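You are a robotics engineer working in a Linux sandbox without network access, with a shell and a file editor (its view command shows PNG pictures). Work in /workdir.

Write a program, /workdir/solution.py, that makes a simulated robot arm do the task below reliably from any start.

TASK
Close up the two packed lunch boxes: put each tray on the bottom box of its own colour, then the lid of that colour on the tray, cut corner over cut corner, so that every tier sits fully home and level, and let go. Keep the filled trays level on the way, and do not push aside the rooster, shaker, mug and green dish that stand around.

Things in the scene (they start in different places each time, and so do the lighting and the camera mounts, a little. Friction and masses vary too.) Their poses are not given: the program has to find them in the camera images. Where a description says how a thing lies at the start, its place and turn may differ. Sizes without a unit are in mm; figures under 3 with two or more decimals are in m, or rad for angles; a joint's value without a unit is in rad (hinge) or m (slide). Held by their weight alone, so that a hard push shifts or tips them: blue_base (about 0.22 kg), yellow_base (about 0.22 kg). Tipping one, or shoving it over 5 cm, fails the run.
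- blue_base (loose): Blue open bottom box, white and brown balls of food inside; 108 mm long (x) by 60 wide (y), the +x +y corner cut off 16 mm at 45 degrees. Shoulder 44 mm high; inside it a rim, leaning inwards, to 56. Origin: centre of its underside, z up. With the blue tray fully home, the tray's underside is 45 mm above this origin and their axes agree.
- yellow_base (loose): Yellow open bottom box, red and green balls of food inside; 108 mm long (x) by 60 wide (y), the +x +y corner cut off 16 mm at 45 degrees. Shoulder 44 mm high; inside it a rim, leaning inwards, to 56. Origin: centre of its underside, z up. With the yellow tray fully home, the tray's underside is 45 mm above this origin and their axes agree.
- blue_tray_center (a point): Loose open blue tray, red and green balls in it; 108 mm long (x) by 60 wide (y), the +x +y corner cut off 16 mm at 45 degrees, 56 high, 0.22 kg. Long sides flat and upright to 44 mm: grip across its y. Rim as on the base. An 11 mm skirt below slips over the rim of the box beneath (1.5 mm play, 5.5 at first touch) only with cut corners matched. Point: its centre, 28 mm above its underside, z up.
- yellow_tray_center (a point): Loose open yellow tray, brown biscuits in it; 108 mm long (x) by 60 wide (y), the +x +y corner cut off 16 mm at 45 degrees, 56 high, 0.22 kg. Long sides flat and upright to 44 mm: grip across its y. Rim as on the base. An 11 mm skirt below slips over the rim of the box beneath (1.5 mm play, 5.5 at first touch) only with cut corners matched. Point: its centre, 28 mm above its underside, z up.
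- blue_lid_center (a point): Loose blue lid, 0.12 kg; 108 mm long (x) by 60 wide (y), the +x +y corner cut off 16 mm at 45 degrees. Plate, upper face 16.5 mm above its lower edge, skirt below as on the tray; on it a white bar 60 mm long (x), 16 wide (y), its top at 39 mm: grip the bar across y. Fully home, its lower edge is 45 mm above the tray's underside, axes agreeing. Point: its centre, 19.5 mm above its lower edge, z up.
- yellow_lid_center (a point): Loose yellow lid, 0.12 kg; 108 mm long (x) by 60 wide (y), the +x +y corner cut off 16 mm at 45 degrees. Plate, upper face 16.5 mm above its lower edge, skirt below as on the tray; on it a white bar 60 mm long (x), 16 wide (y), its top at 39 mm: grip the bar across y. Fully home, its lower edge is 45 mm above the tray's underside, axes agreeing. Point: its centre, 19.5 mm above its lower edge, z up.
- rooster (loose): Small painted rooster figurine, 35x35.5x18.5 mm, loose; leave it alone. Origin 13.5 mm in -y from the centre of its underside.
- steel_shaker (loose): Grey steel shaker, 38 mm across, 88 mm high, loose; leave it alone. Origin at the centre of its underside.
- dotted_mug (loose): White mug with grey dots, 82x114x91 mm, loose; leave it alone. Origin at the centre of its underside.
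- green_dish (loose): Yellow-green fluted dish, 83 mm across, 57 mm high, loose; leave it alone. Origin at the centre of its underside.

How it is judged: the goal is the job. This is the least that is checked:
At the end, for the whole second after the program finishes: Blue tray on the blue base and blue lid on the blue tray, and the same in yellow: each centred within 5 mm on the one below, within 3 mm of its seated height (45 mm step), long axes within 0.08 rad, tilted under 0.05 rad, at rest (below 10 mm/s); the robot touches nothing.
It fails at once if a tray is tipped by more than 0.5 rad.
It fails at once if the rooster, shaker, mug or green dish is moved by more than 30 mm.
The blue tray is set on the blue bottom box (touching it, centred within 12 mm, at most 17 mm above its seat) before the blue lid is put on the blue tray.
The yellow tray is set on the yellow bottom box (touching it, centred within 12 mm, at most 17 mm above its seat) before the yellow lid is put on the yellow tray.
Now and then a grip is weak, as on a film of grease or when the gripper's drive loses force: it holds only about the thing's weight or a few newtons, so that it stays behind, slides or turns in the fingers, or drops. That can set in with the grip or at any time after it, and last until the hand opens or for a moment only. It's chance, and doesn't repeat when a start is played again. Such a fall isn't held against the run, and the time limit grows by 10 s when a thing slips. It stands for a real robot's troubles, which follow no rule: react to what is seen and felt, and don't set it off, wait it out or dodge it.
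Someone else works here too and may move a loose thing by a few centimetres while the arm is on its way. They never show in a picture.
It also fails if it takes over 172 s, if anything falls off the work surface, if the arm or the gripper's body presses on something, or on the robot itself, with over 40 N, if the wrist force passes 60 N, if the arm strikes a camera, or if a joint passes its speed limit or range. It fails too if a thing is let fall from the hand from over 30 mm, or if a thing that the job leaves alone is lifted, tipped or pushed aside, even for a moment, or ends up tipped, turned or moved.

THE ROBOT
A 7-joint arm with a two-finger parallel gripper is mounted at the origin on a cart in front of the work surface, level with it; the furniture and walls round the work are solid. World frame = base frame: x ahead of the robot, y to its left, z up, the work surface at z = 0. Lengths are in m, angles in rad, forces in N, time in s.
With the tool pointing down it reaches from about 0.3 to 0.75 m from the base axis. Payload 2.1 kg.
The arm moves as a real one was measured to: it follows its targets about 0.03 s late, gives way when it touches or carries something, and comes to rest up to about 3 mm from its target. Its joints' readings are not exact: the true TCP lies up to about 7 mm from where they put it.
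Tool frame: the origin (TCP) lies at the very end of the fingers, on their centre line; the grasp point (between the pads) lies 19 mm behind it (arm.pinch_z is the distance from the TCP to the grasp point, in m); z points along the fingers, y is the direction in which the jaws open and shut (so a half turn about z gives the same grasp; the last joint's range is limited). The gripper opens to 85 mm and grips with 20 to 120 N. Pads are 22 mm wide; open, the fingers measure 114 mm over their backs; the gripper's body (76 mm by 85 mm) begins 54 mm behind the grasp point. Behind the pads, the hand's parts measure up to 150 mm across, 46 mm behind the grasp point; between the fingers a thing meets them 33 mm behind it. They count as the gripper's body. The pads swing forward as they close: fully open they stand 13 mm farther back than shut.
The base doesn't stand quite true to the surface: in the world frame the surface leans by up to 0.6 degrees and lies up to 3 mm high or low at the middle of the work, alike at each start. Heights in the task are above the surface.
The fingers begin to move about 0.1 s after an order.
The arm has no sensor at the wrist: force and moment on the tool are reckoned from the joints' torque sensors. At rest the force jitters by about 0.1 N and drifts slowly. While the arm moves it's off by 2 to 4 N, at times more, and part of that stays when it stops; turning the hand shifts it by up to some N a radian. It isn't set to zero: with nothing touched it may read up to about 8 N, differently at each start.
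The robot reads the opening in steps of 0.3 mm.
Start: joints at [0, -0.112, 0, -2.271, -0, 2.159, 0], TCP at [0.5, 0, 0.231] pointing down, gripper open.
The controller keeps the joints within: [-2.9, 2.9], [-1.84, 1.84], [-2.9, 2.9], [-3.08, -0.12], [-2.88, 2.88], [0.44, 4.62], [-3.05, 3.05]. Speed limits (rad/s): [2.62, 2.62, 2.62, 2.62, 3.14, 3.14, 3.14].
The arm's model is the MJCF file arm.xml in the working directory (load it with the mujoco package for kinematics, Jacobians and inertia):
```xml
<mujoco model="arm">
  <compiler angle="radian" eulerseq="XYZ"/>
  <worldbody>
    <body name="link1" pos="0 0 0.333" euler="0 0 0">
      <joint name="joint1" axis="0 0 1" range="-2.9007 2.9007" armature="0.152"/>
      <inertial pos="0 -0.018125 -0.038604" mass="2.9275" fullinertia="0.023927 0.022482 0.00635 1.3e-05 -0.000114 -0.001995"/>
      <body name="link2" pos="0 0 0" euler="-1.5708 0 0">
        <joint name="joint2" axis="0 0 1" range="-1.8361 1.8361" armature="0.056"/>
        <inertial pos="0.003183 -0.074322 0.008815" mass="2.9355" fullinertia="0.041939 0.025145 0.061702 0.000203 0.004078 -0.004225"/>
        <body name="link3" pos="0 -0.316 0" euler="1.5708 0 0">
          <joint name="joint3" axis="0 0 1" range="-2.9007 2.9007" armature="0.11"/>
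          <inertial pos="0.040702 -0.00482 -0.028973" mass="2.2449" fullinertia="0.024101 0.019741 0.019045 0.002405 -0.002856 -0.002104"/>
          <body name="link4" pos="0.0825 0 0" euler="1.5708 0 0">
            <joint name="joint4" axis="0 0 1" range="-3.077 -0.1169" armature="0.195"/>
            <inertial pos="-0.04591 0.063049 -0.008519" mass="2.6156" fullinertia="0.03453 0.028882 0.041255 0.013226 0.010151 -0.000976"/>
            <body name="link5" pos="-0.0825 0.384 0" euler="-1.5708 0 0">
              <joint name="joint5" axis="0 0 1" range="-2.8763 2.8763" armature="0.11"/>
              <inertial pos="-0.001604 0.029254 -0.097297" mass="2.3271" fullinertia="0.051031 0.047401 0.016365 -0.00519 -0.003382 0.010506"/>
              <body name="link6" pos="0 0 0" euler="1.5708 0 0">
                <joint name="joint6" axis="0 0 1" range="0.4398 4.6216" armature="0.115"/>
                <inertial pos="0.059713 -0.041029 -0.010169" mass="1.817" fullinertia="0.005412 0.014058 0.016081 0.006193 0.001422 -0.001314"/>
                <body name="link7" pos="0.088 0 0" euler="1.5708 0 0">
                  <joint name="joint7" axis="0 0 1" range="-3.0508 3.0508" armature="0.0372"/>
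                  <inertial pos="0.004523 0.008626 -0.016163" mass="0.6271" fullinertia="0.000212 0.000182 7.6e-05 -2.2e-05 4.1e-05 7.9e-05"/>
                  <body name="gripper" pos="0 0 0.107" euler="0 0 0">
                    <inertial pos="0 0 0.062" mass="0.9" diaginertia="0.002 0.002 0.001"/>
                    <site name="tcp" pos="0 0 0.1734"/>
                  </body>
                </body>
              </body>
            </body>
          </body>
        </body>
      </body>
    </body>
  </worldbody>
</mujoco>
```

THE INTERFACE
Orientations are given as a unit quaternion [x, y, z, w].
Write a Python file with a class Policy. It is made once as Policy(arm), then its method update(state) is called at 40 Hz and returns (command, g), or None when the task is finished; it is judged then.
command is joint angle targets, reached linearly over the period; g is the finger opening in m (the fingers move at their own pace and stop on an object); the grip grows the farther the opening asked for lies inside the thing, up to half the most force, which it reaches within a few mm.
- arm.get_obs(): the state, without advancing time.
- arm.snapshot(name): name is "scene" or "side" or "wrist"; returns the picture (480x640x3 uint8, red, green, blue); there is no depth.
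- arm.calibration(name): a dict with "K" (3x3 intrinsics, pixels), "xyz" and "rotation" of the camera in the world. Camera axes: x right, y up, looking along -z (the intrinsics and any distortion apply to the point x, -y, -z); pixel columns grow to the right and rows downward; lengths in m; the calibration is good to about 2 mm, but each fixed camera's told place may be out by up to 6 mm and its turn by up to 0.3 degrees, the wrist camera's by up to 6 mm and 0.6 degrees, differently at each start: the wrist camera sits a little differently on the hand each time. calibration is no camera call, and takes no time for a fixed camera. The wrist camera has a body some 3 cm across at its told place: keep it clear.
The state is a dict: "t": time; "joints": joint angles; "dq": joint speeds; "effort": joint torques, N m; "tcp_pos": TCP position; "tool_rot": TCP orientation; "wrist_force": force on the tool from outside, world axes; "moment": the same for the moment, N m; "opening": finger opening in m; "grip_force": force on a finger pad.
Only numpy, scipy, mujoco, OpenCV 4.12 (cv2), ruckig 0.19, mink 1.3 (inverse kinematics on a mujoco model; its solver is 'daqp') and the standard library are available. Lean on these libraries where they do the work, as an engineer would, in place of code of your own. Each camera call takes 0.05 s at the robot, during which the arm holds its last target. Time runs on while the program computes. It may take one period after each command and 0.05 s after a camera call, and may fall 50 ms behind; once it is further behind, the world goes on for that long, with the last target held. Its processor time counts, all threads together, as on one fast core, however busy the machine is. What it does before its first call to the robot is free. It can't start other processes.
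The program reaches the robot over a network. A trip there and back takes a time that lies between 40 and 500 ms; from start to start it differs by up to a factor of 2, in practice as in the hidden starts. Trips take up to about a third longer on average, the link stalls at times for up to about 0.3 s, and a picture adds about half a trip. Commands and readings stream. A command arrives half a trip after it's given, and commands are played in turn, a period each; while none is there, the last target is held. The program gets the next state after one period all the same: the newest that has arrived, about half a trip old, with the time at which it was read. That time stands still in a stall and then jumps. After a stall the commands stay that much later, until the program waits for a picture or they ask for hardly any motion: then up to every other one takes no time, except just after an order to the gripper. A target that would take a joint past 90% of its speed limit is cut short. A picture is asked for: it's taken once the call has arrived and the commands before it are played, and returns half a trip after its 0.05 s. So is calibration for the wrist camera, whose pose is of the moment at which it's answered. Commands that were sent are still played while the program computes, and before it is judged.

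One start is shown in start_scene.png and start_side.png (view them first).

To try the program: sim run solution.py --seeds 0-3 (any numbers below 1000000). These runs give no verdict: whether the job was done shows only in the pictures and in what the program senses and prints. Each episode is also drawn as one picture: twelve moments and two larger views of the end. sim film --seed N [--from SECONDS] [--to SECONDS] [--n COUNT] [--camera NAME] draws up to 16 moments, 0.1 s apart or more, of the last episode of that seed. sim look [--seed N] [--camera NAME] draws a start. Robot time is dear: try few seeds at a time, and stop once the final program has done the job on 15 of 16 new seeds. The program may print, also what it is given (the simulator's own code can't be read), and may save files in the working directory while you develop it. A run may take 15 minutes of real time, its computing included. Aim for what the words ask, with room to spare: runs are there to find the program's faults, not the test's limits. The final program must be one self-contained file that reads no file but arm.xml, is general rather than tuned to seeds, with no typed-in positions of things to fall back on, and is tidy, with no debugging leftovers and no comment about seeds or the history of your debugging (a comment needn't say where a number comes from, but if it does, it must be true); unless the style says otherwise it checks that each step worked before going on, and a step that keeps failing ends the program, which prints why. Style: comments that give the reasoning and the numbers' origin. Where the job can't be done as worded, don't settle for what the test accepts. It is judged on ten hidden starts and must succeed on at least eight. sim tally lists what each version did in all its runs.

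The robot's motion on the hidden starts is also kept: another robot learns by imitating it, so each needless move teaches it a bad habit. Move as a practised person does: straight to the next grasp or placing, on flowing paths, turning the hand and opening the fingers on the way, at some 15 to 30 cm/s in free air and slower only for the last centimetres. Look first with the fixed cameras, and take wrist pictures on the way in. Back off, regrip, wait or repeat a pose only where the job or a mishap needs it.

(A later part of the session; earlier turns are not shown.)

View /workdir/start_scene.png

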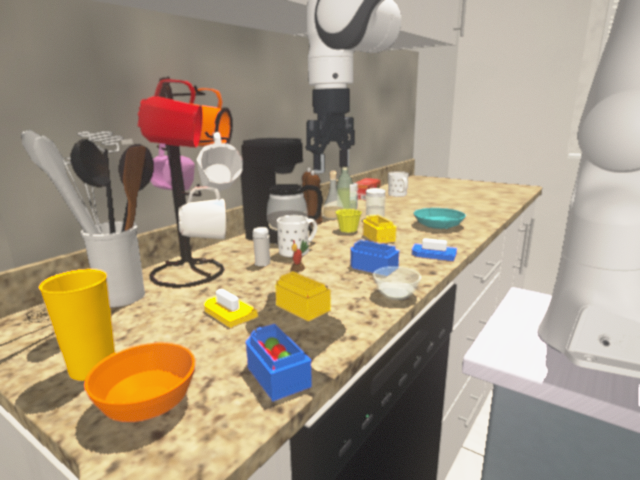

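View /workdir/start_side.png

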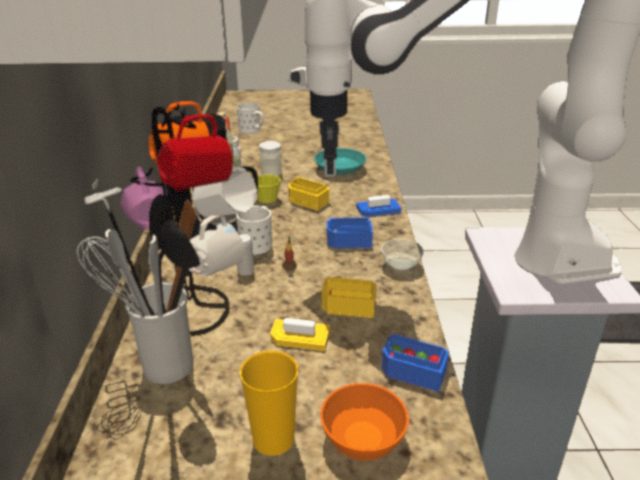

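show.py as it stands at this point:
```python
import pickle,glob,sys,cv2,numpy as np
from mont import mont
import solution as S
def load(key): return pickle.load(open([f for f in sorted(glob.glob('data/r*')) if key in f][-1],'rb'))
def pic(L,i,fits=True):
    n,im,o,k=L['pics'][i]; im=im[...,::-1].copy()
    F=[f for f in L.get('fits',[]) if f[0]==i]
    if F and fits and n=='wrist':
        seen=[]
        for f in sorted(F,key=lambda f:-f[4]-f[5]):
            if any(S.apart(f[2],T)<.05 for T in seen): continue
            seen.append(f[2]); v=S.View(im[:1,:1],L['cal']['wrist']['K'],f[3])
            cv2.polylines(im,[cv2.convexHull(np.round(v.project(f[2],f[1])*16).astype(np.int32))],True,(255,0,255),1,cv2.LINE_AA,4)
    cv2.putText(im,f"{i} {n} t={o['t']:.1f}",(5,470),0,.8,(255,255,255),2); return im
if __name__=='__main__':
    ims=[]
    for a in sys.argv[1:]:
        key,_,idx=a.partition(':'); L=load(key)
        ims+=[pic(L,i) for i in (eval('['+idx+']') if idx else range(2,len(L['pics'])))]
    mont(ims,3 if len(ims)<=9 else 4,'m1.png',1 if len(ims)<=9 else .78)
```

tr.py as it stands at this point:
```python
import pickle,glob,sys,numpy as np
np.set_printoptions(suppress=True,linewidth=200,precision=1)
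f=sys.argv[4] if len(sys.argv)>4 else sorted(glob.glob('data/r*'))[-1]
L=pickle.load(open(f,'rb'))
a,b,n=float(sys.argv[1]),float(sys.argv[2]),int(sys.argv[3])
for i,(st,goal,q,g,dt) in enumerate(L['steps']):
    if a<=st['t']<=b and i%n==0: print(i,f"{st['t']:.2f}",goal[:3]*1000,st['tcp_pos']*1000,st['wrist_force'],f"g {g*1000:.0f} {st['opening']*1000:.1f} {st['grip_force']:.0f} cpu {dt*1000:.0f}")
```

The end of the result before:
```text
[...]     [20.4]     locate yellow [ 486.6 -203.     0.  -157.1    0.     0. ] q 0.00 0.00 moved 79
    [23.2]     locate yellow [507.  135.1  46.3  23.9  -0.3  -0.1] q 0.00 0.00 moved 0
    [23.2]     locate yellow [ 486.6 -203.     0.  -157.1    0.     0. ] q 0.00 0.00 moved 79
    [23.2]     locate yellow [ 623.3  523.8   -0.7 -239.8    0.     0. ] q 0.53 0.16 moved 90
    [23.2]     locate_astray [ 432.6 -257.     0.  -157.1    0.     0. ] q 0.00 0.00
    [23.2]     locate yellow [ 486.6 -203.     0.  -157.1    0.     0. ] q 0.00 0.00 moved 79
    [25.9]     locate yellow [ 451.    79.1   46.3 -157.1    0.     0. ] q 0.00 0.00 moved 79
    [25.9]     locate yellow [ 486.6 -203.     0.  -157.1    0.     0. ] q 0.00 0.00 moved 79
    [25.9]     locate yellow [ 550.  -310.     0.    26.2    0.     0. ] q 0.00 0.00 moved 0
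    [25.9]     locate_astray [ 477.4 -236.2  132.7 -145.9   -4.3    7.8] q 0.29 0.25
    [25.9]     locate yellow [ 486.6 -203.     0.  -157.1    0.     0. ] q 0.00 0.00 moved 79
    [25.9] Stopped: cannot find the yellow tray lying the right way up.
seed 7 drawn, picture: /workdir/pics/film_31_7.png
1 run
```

```bash
cd /workdir; rm m1.png; python show.py 8902:9,10,11,5,6,7; python tr.py 16.6 18 2; sim film --seed 7 --from 16.8 --to 17.9 --n 12 --camera side
```

View /workdir/m1.png

```text
534 16.62 [ 551.  -303.6  133.7] [ 552.9 -329.9   96. ] [-0.1 -3.7 -2.5] g 38 59.1 68 cpu 0
536 16.67 [ 550.4 -293.2  136.8] [ 552.6 -328.4  106.6] [ 1.  -3.5 -2.6] g 38 59.1 68 cpu 0
538 16.72 [ 549.6 -281.4  138.7] [ 552.6 -325.7  116. ] [ 0.6 -3.6 -2.3] g 38 59.1 68 cpu 0
540 16.75 [ 548.9 -268.6  139.6] [ 552.7 -322.9  121.5] [ 1.  -3.9 -2.1] g 38 59.1 68 cpu 1
542 16.82 [ 548.  -255.   139.9] [ 552.9 -314.3  130.1] [ 1.8 -4.7 -1.8] g 38 59.1 68 cpu 0
544 16.88 [ 547.2 -241.   140. ] [ 552.6 -303.4  135. ] [ 1.4 -3.8 -1.9] g 38 59.1 68 cpu 0
546 16.90 [ 546.3 -227.1  140. ] [ 552.3 -297.8  136.3] [ 1.  -3.9 -2. ] g 38 59.1 68 cpu 0
548 16.97 [ 545.5 -213.1  140. ] [ 550.9 -280.6  138.2] [ 0.3 -4.3 -1.5] g 38 59.1 68 cpu 0
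550 17.01 [ 544.6 -199.1  140. ] [ 550.2 -268.9  138.6] [ 1.1 -3.5 -2.4] g 38 59.1 68 cpu 0
552 17.06 [ 543.7 -185.1  140. ] [ 549.6 -254.6  138.6] [ 1.  -2.3 -2.9] g 38 59.1 68 cpu 0
554 17.10 [ 542.9 -171.2  140. ] [ 548.9 -242.6  138.2] [ 1.1 -2.  -2.8] g 38 59.1 68 cpu 0
556 17.15 [ 542.  -157.2  140. ] [ 547.9 -228.2  137.7] [-0.2 -2.6 -0.6] g 38 60.6 0 cpu 0
558 17.22 [ 541.2 -143.2  140. ] [ 546.9 -209.7  138.1] [ 1.5 -2.   0.3] g 38 62.9 0 cpu 0
560 17.27 [ 540.3 -129.2  140. ] [ 546.2 -196.   139. ] [ 1.4 -2.   0.7] g 38 62.9 0 cpu 0
562 17.32 [ 539.5 -115.3  140. ] [ 545.1 -182.2  139.7] [-0.3 -3.1  0.9] g 38 63.1 0 cpu 0
564 17.37 [ 538.6 -101.3  140. ] [ 544.  -168.2  139.9] [ 0.1 -1.7  0.2] g 38 63.1 0 cpu 0
566 17.42 [537.8 -87.3 140. ] [ 543.1 -154.1  139.8] [ 0.6 -2.9 -0.3] g 38 59.4 0 cpu 0
568 17.47 [536.7 -70.  140. ] [ 542.2 -140.   139.4] [ 1.1 -1.7 -1. ] g 38 52.2 0 cpu 0
570 17.52 [536.2 -62.  140. ] [ 541.3 -125.9  139. ] [ 1.  -2.  -0.6] g 38 44.8 0 cpu 0
572 17.56 [535.9 -57.4 140. ] [ 540.6 -114.2  138.8] [ 0.8 -1.1 -0.1] g 78 39.0 0 cpu 0
574 17.61 [535.9 -56.6 140.2] [ 539.6 -100.2  138.8] [ 0.4 -1.4  1.3] g 78 38.2 0 cpu 0
576 17.65 [536.1 -59.9 140.9] [538.9 -88.4 138.9] [ 1.  -3.5 -0.1] g 78 37.9 0 cpu 0
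578 17.72 [536.5 -65.9 142.3] [537.5 -67.9 139.1] [-0.1 -1.1 -0.8] g 78 37.9 0 cpu 0
580 17.77 [537.1 -75.  144.5] [536.5 -53.3 139.4] [-0.4  3.1 -0.7] g 78 37.9 0 cpu 0
582 17.82 [537.9 -85.7 147.7] [536.  -47.4 139.5] [-0.3  3.7 -1.1] g 78 37.9 0 cpu 0
584 17.88 [538.7 -96.7 151.9] [535.9 -48.7 139.7] [ 0.1  2.7 -1.2] g 78 39.3 0 cpu 0
586 17.91 [ 539.5 -107.6  156.9] [535.8 -53.  139.9] [-0.8  3.5  0. ] g 78 43.9 0 cpu 1
588 17.97 [ 540.2 -117.4  162.2] [536.  -64.5 141.2] [-0.2  0.1 -0.2] g 78 52.5 0 cpu 0
picture: /workdir/pics/part_0_7.png
```

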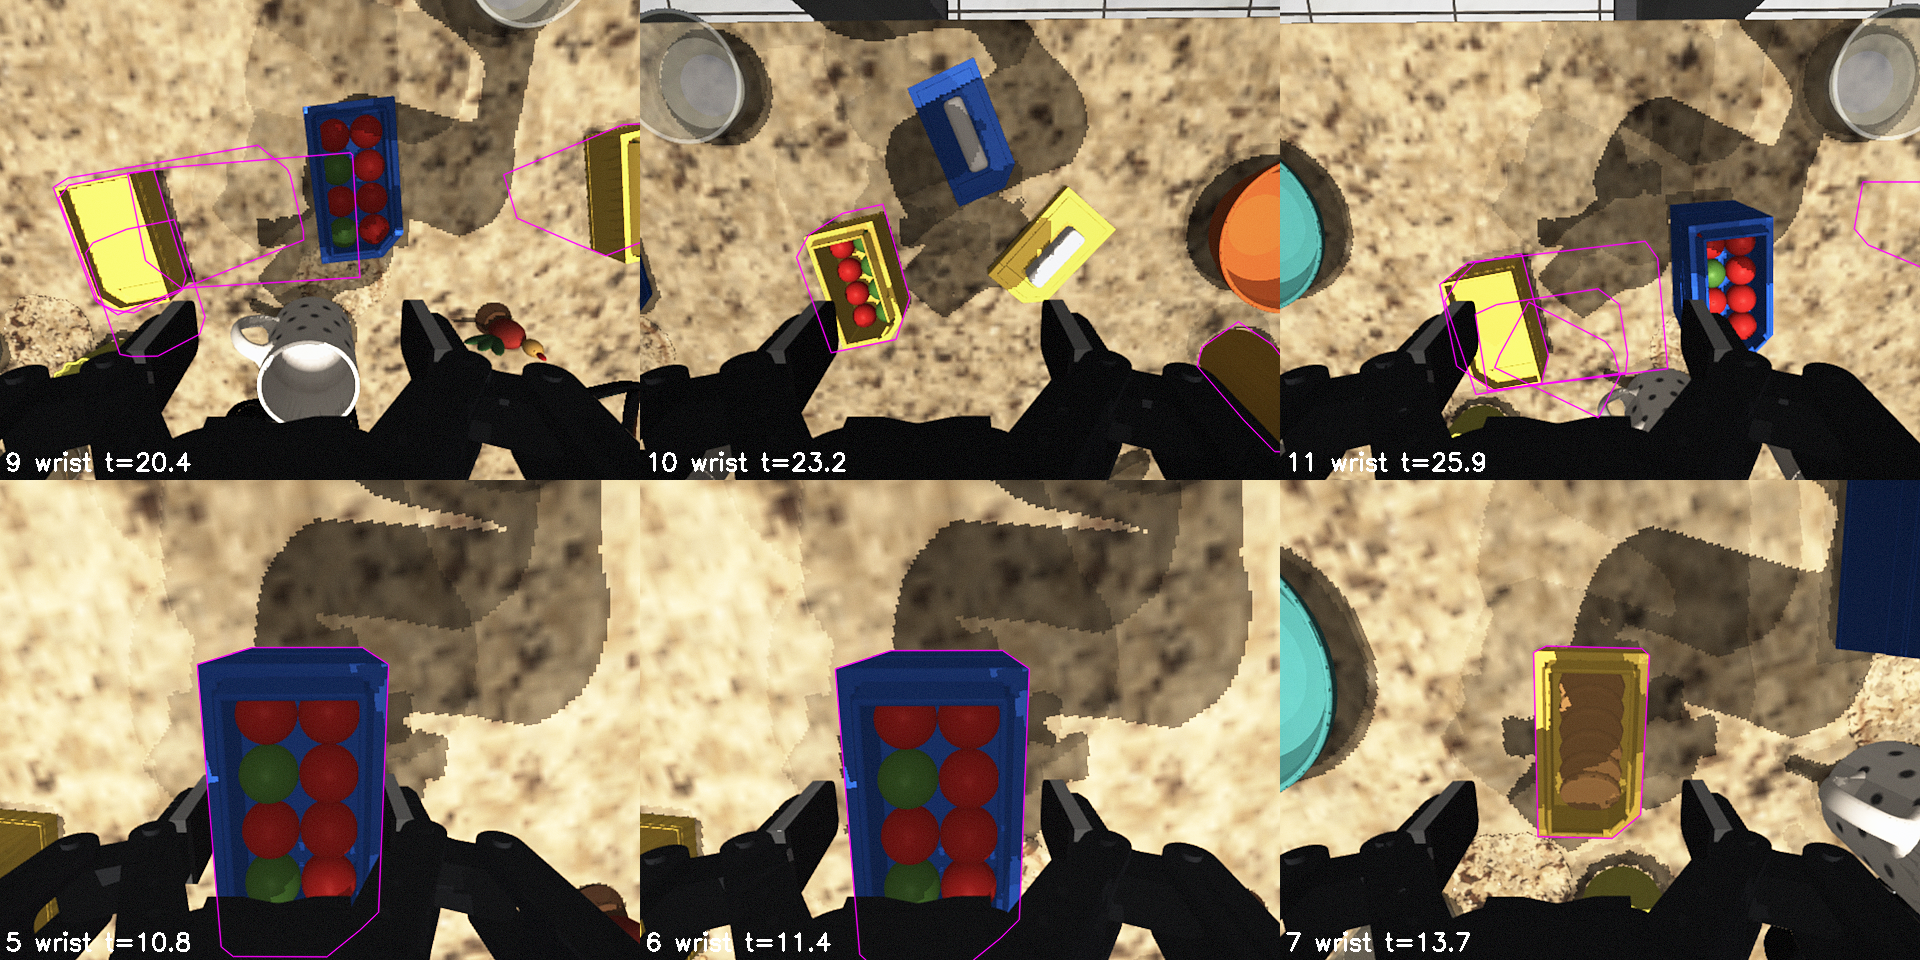

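```bash
cd /workdir; (cat solution.py wrap.py inject.py; echo "PLAN=[('lower',0.02),('lower',0.62),('lower',0.55),('carry',0.9)]") > drop.py; sim run drop.py --seeds 10 | cut -c1-160;  (cat solution.py wrap.py inject.py; echo "PLAN=[('carry',0.8),('lower',0.75),('lower',0.02),('lower',0.68)]") > drop.py; sim run drop.py --seeds 11 | cut -c1-160
```

```text
seed 10: ran (24.0 s, 1.58 s of it while the program computed)
  peaks (forces smoothed over 0.04 s; joint_speed as a share of its limit): {'wrist_N': 24.68, 'joint_speed': 0.37}
  printed:
    data/r1799217330470738116.pkl
    [0.7]     corrected_mount [-0.0056  0.0045  0.0016]
    [4.3]     locate yellow [ 566.4 -349.1    3.4  -22.9   -0.2    0.1] q 1.00 1.00 moved 11
    [9.3]     measure_grip [  0.9   0.1 -12.2   0.2  -1.1   0.1] was [  0.5   0.  -12.8  -0.   -0.2   0.3] q 1.00 0.46
    [9.3]     locate yellow [450.1 -80.8   0.3  24.7  -0.3  -0. ] q 0.99 0.88 moved 1
    [9.3] INJECT yellow tray [ 472. -175.  129.]
    [9.9]     descend False meas-end [ 16.7 -63.5  76.2] [-0.7 -0.   2.7]
    [10.2] yellow tray: slipped out of the fingers
    [11.3]     locate yellow [ 434.3 -123.8   40.3 -132.6   -0.     3.5] q 0.52 0.52 moved 46
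    [11.3]     locate yellow [ 467.7 -148.8    0.9   21.5   -0.2   -0.1] q 0.99 0.98 moved 5
    [12.7]     descend True meas-end [-0.5 -0.1 27.4] [-5.   0.8 21.1]
    [12.7] yellow tray: the fingers struck something on the way down
    [14.2]     locate yellow [ 434.7 -124.2   39.7 -132.8    0.     3.4] q 0.53 0.53 moved 46
    [14.2]     locate yellow [ 467.9 -148.8    0.6   21.6   -0.3   -0.1] q 1.00 0.99 moved 0
    [15.6]     descend True meas-end [-0.5 -0.3 27.7] [-7.6  0.5 18.6]
    [15.6] yellow tray: the fingers struck something on the way down
    [17.0]     locate yellow [ 435.  -124.3   39.4 -133.     0.     3.8] q 0.57 0.57 moved 46
    [17.0]     locate yellow [ 467.8 -148.8    0.6   21.7   -0.4   -0.1] q 1.00 0.99 moved 0
    [18.4]     descend True meas-end [-0.6 -0.2 27.6] [-7.1  0.9 21.3]
    [18.4] yellow tray: the fingers struck something on the way down
    [19.8]     locate yellow [ 435.2 -124.3   39.  -133.2   -0.     3.7] q 0.56 0.56 moved 46
    [19.8]     locate yellow [ 468.  -148.8    0.4   21.6   -0.4   -0.2] q 1.00 0.99 moved 0
    [21.2]     descend True meas-end [-0.6 -0.3 27.8] [-6.7 -0.  19.9]
    [21.2] yellow tray: the fingers struck something on the way down
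    [22.6] Stopped: the yellow tray is not home after 5 attempts.
seed 10 drawn, picture: /workdir/pics/film_32_10.png
1 run
seed 11: ran (51.29 s, 2.62 s of it while the program computed)
  peaks (forces smoothed over 0.04 s; joint_speed as a share of its limit): {'wrist_N': 34.47, 'joint_speed': 0.45}
  printed:
    data/r1799217372391042330.pkl
    [0.9]     corrected_mount [-0.0068 -0.0011  0.0005]
    [4.3]     locate blue [453.4 339.    0.4  34.5  -0.3   0.3] q 1.00 1.00 moved 11
    [7.3] INJECT blue tray [463. 322. 119.]
    [8.5] blue tray: slipped out of the fingers
    [9.6]     locate blue [503.5  71.9  46.7 -33.2  -0.3   0. ] q 0.91 0.35 moved 0
    [9.6]     locate blue [ 500.6  232.7    1.5 -310.4   -0.    -0. ] q 0.34 0.34 moved 60
    [9.6]     locate blue [499.2 281.1   1.2   3.6  -0.8   0.8] q 1.00 1.00 moved 1
    [14.5]     measure_grip [  0.9  -0.2 -12.8  -0.   -1.4   0.6] was [  1.    0.  -11.9   0.3  -1.    0.7] q 1.00 0.46
    [14.5]     locate blue [503.7  71.3  -0.3 -33.2  -0.7  -0.1] q 1.00 1.00 moved 1
    [16.7]     descend True meas-end [-0.3 -0.2  6.3] [-2.8 -0.7  7.9]
    [17.6]     seated True [-0.3 -0.9  1.2 -0.1 -1.1 -0.5] q 1.00 0.65
    [20.7]     locate yellow [ 380.6 -335.7    0.8   35.7   -0.    -0.1] q 1.00 0.99 moved 6
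    [23.8] yellow tray: slipped out of the fingers
    [25.2]     locate yellow [447.1 -95.5  42.7 137.4   0.    0. ] q 0.00 0.00 moved 62
    [25.2]     locate yellow [ 381.4 -337.2    0.8   35.6    0.1   -0.2] q 1.00 1.00 moved 1
    [29.8]     measure_grip [ -0.3  -0.4 -13.    0.2  -0.5  -0.1] was [  0.    0.  -12.3   0.2   0.1  -0.1] q 1.00 0.47
    [29.8]     locate yellow [486.9 -47.9   1.3 -25.3  -0.2   0.3] q 0.99 0.91 moved 1
    [30.5] INJECT yellow tray [486. -53. 122.]
    [31.1]     descend True meas-end [-0.6 -0.4 30.9] [-12.6  10.   49.2]
    [32.1]     seated True [-0.8  2.8 -1.3 -2.   0.7 -3.1] q 0.99 0.62
    [32.8]     seated True [-1.3  2.5 -1.1 -0.3 -0.9 -0.9] q 1.00 0.83
    [35.3]     locate blue [ 538.4 -308.8    2.2   30.1    0.1   -0. ] q 1.00 1.00 moved 2
    [39.9]     measure_grip [ -0.1  -0.1 -20.4   0.1  -1.3   0.1] was [  0.6   0.  -21.1   0.2  -0.    0.2] q 1.00 0.70
    [39.9]     locate blue [504.2  72.2  45.5 -33.2  -1.4  -0.4] q 0.98 0.98 moved 1
    [39.9] INJECT blue lid [468. -28. 162.]
    [40.6]     descend False meas-end [-22.9 -60.5  57.1] [1.4 0.6 2.4]
    [40.9] blue lid: slipped out of the fingers
    [42.2]     locate blue [503.7  72.5  90.5 -33.2  -1.4  -0.4] q 0.00 0.00 moved 0
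    [42.2]     locate blue [481.   12.2   0.  -33.1   0.    0. ] q 0.00 0.00 moved 0
    [42.2]     locate blue [440.   30.    0.  -26.2   0.    0. ] q 0.00 0.00 moved 0
    [42.2]     locate_astray [447.   31.7  21.6 284.4   1.8 -84.2] q 0.84 0.64
    [42.2]     locate blue [481.   12.2   0.  -33.1   0.    0. ] q 0.00 0.00 moved 0
    [44.1]     locate blue [ 464.    53.    96.6 -202.5   -1.     0.6] q 0.32 0.32 moved 44
    [44.1]     locate blue [481.   12.2   0.  -33.1   0.    0. ] q 0.00 0.00 moved 0
    [44.1]     locate blue [450.   30.    0.  -26.2   0.    0. ] q 0.00 0.00 moved 0
    [44.1]     locate_astray [446.7  31.8  20.7 -30.7  -2.7  84.2] q 0.85 0.67
    [44.1]     locate blue [481.   12.2   0.  -33.1   0.    0. ] q 0.00 0.00 moved 0
    [46.4]     locate blue [503.7  72.5  90.5 -33.2  -1.4  -0.4] q 0.00 0.00 moved 0
    [46.4]     locate blue [447.1  37.8   3.6 -29.8  -0.1  -0. ] q 0.53 0.35 moved 42
    [46.4]     locate blue [447.1  38.1   4.2 -29.8  -0.1  -0. ] q 0.53 0.35 moved 15
    [46.4]     locate_astray [446.1  31.9  18.7 -29.5  -0.6  84.1] q 0.96 0.69
    [46.4]     locate blue [481.   12.2   0.  -33.1   0.    0. ] q 0.00 0.00 moved 0
    [49.5]     locate blue [479.7  32.5  90.5  39.3   0.    0. ] q 0.00 0.00 moved 47
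    [49.5]     locate blue [430.7  65.7   2.9 129.3   0.    0.1] q 0.90 0.40 moved 73
    [49.5]     locate blue [430.7  65.8   2.8 129.3   0.    0.1] q 0.90 0.40 moved 4
    [49.5]     locate_astray [426.1  66.7   5.4 137.2  -4.2  14.3] q 1.00 0.43
    [49.5]     locate blue [430.2  65.7   3.  130.3   0.    0.2] q 0.85 0.46 moved 74
    [49.5] Stopped: cannot find the blue lid lying the right way up.
seed 11 drawn, picture: /workdir/pics/film_33_11.png
1 run
```

```bash
cd /workdir; rm m1.png; python show.py 8116:5,6 2330:5,11,15,16,17,18; python tr.py 30.4 31.6 2
```

View /workdir/m1.png

```text
1044 30.41 [483.6 -60.8 129.5] [ 466.9 -121.2  136.6] [-1.4 -0.1 -3.1] g 38 59.1 69 cpu 0
1046 30.49 [485.1 -55.3 125. ] [ 471.5 -101.7  136.4] [-1.4  0.6 -3.8] g 38 59.1 69 cpu 0
1048 30.54 [486.1 -51.6 119.6] [474.3 -89.2 136. ] [-1.1  2.  -3. ] g 38 59.1 69 cpu 0
1050 30.59 [486.7 -49.4 113.4] [476.9 -77.3 135. ] [-1.   2.4 -2.4] g 38 59.1 69 cpu 0
1052 30.62 [487.  -48.2 106.9] [478.5 -70.1 133.9] [-0.3  1.8 -2.3] g 38 59.1 68 cpu 0
1054 30.69 [487.1 -47.8 100.3] [481.4 -58.8 130.4] [-1.   3.  -3.5] g 38 59.1 68 cpu 0
1056 30.74 [487.1 -47.7  94.1] [483.  -53.2 126.1] [-1.4  3.4 -2.9] g 38 59.1 68 cpu 0
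1058 30.79 [487.1 -47.7  88.5] [484.1 -49.8 120.7] [-2.1  2.5 -2.5] g 38 59.1 68 cpu 0
1060 30.83 [487.1 -47.7  83.8] [484.8 -48.4 115.4] [-1.   2.2 -1.8] g 38 59.7 32 cpu 0
1062 30.89 [487.1 -47.7  79.9] [485.7 -47.8 107.7] [-1.7  1.3 -0.5] g 38 62.9 0 cpu 0
1064 30.93 [487.1 -47.7  76.7] [486.2 -47.9 102.3] [-1.2  0.6 -0.6] g 38 62.9 0 cpu 0
1066 30.98 [487.1 -47.7  74.2] [486.3 -48.2  97. ] [-0.6  0.1  0.3] g 38 63.1 0 cpu 0
1068 31.04 [487.1 -47.7  72.2] [486.  -48.5  88.8] [-1.2  0.4 -0.4] g 38 63.1 0 cpu 0
1070 31.09 [487.1 -47.7  71.5] [486.5 -48.2  84.2] [-15.2  10.3  46.5] g 38 61.7 28 cpu 1
1072 31.15 [487.1 -47.7  72.1] [489.6 -46.   86.6] [-5.9  1.4 14.7] g 38 54.0 41 cpu 0
1074 31.19 [487.1 -47.7  73. ] [489.6 -46.3  86.6] [-6.1  1.8 25.8] g 38 52.8 66 cpu 0
1076 31.23 [487.1 -47.7  74.2] [489.7 -46.6  86.5] [-7.8  4.6 26.6] g 38 52.8 67 cpu 0
1078 31.28 [487.1 -47.7  75.7] [489.6 -46.5  86.4] [-9.4  3.7 31.6] g 38 52.8 68 cpu 1
1080 31.34 [487.1 -47.7  77.2] [489.7 -46.5  86.4] [-9.8  3.7 33. ] g 38 52.8 68 cpu 0
1082 31.38 [487.1 -47.7  78.8] [489.7 -46.5  86.4] [-9.9  3.7 32.8] g 38 52.8 68 cpu 0
1084 31.43 [487.1 -47.7  80.3] [489.7 -46.5  86.4] [-9.8  4.  32.4] g 38 52.8 68 cpu 0
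1086 31.48 [487.1 -47.7  81.5] [489.7 -46.5  86.4] [-9.5  3.9 29.8] g 38 52.8 67 cpu 1
1088 31.52 [487.1 -47.7  82.4] [489.8 -46.5  86.5] [-9.1  3.7 27.3] g 38 52.8 67 cpu 0
1090 31.59 [487.1 -47.7  83. ] [489.8 -46.5  86.6] [-7.2  3.5 22.3] g 38 52.8 65 cpu 0
Traceback (most recent call last):
  File "/workdir/show.py", line 19, in <module>
    ims+=[pic(L,i) for i in (eval('['+idx+']') if idx else range(2,len(L['pics'])))]
          ~~~^^^^^
  File "/workdir/show.py", line 6, in pic
    n,im,o,k=L['pics'][i]; im=im[...,::-1].copy()
             ~~~~~~~~~^^^
IndexError: list index out of range
```

```text
The path /workdir/m1.png does not exist. Please provide a valid path.
```

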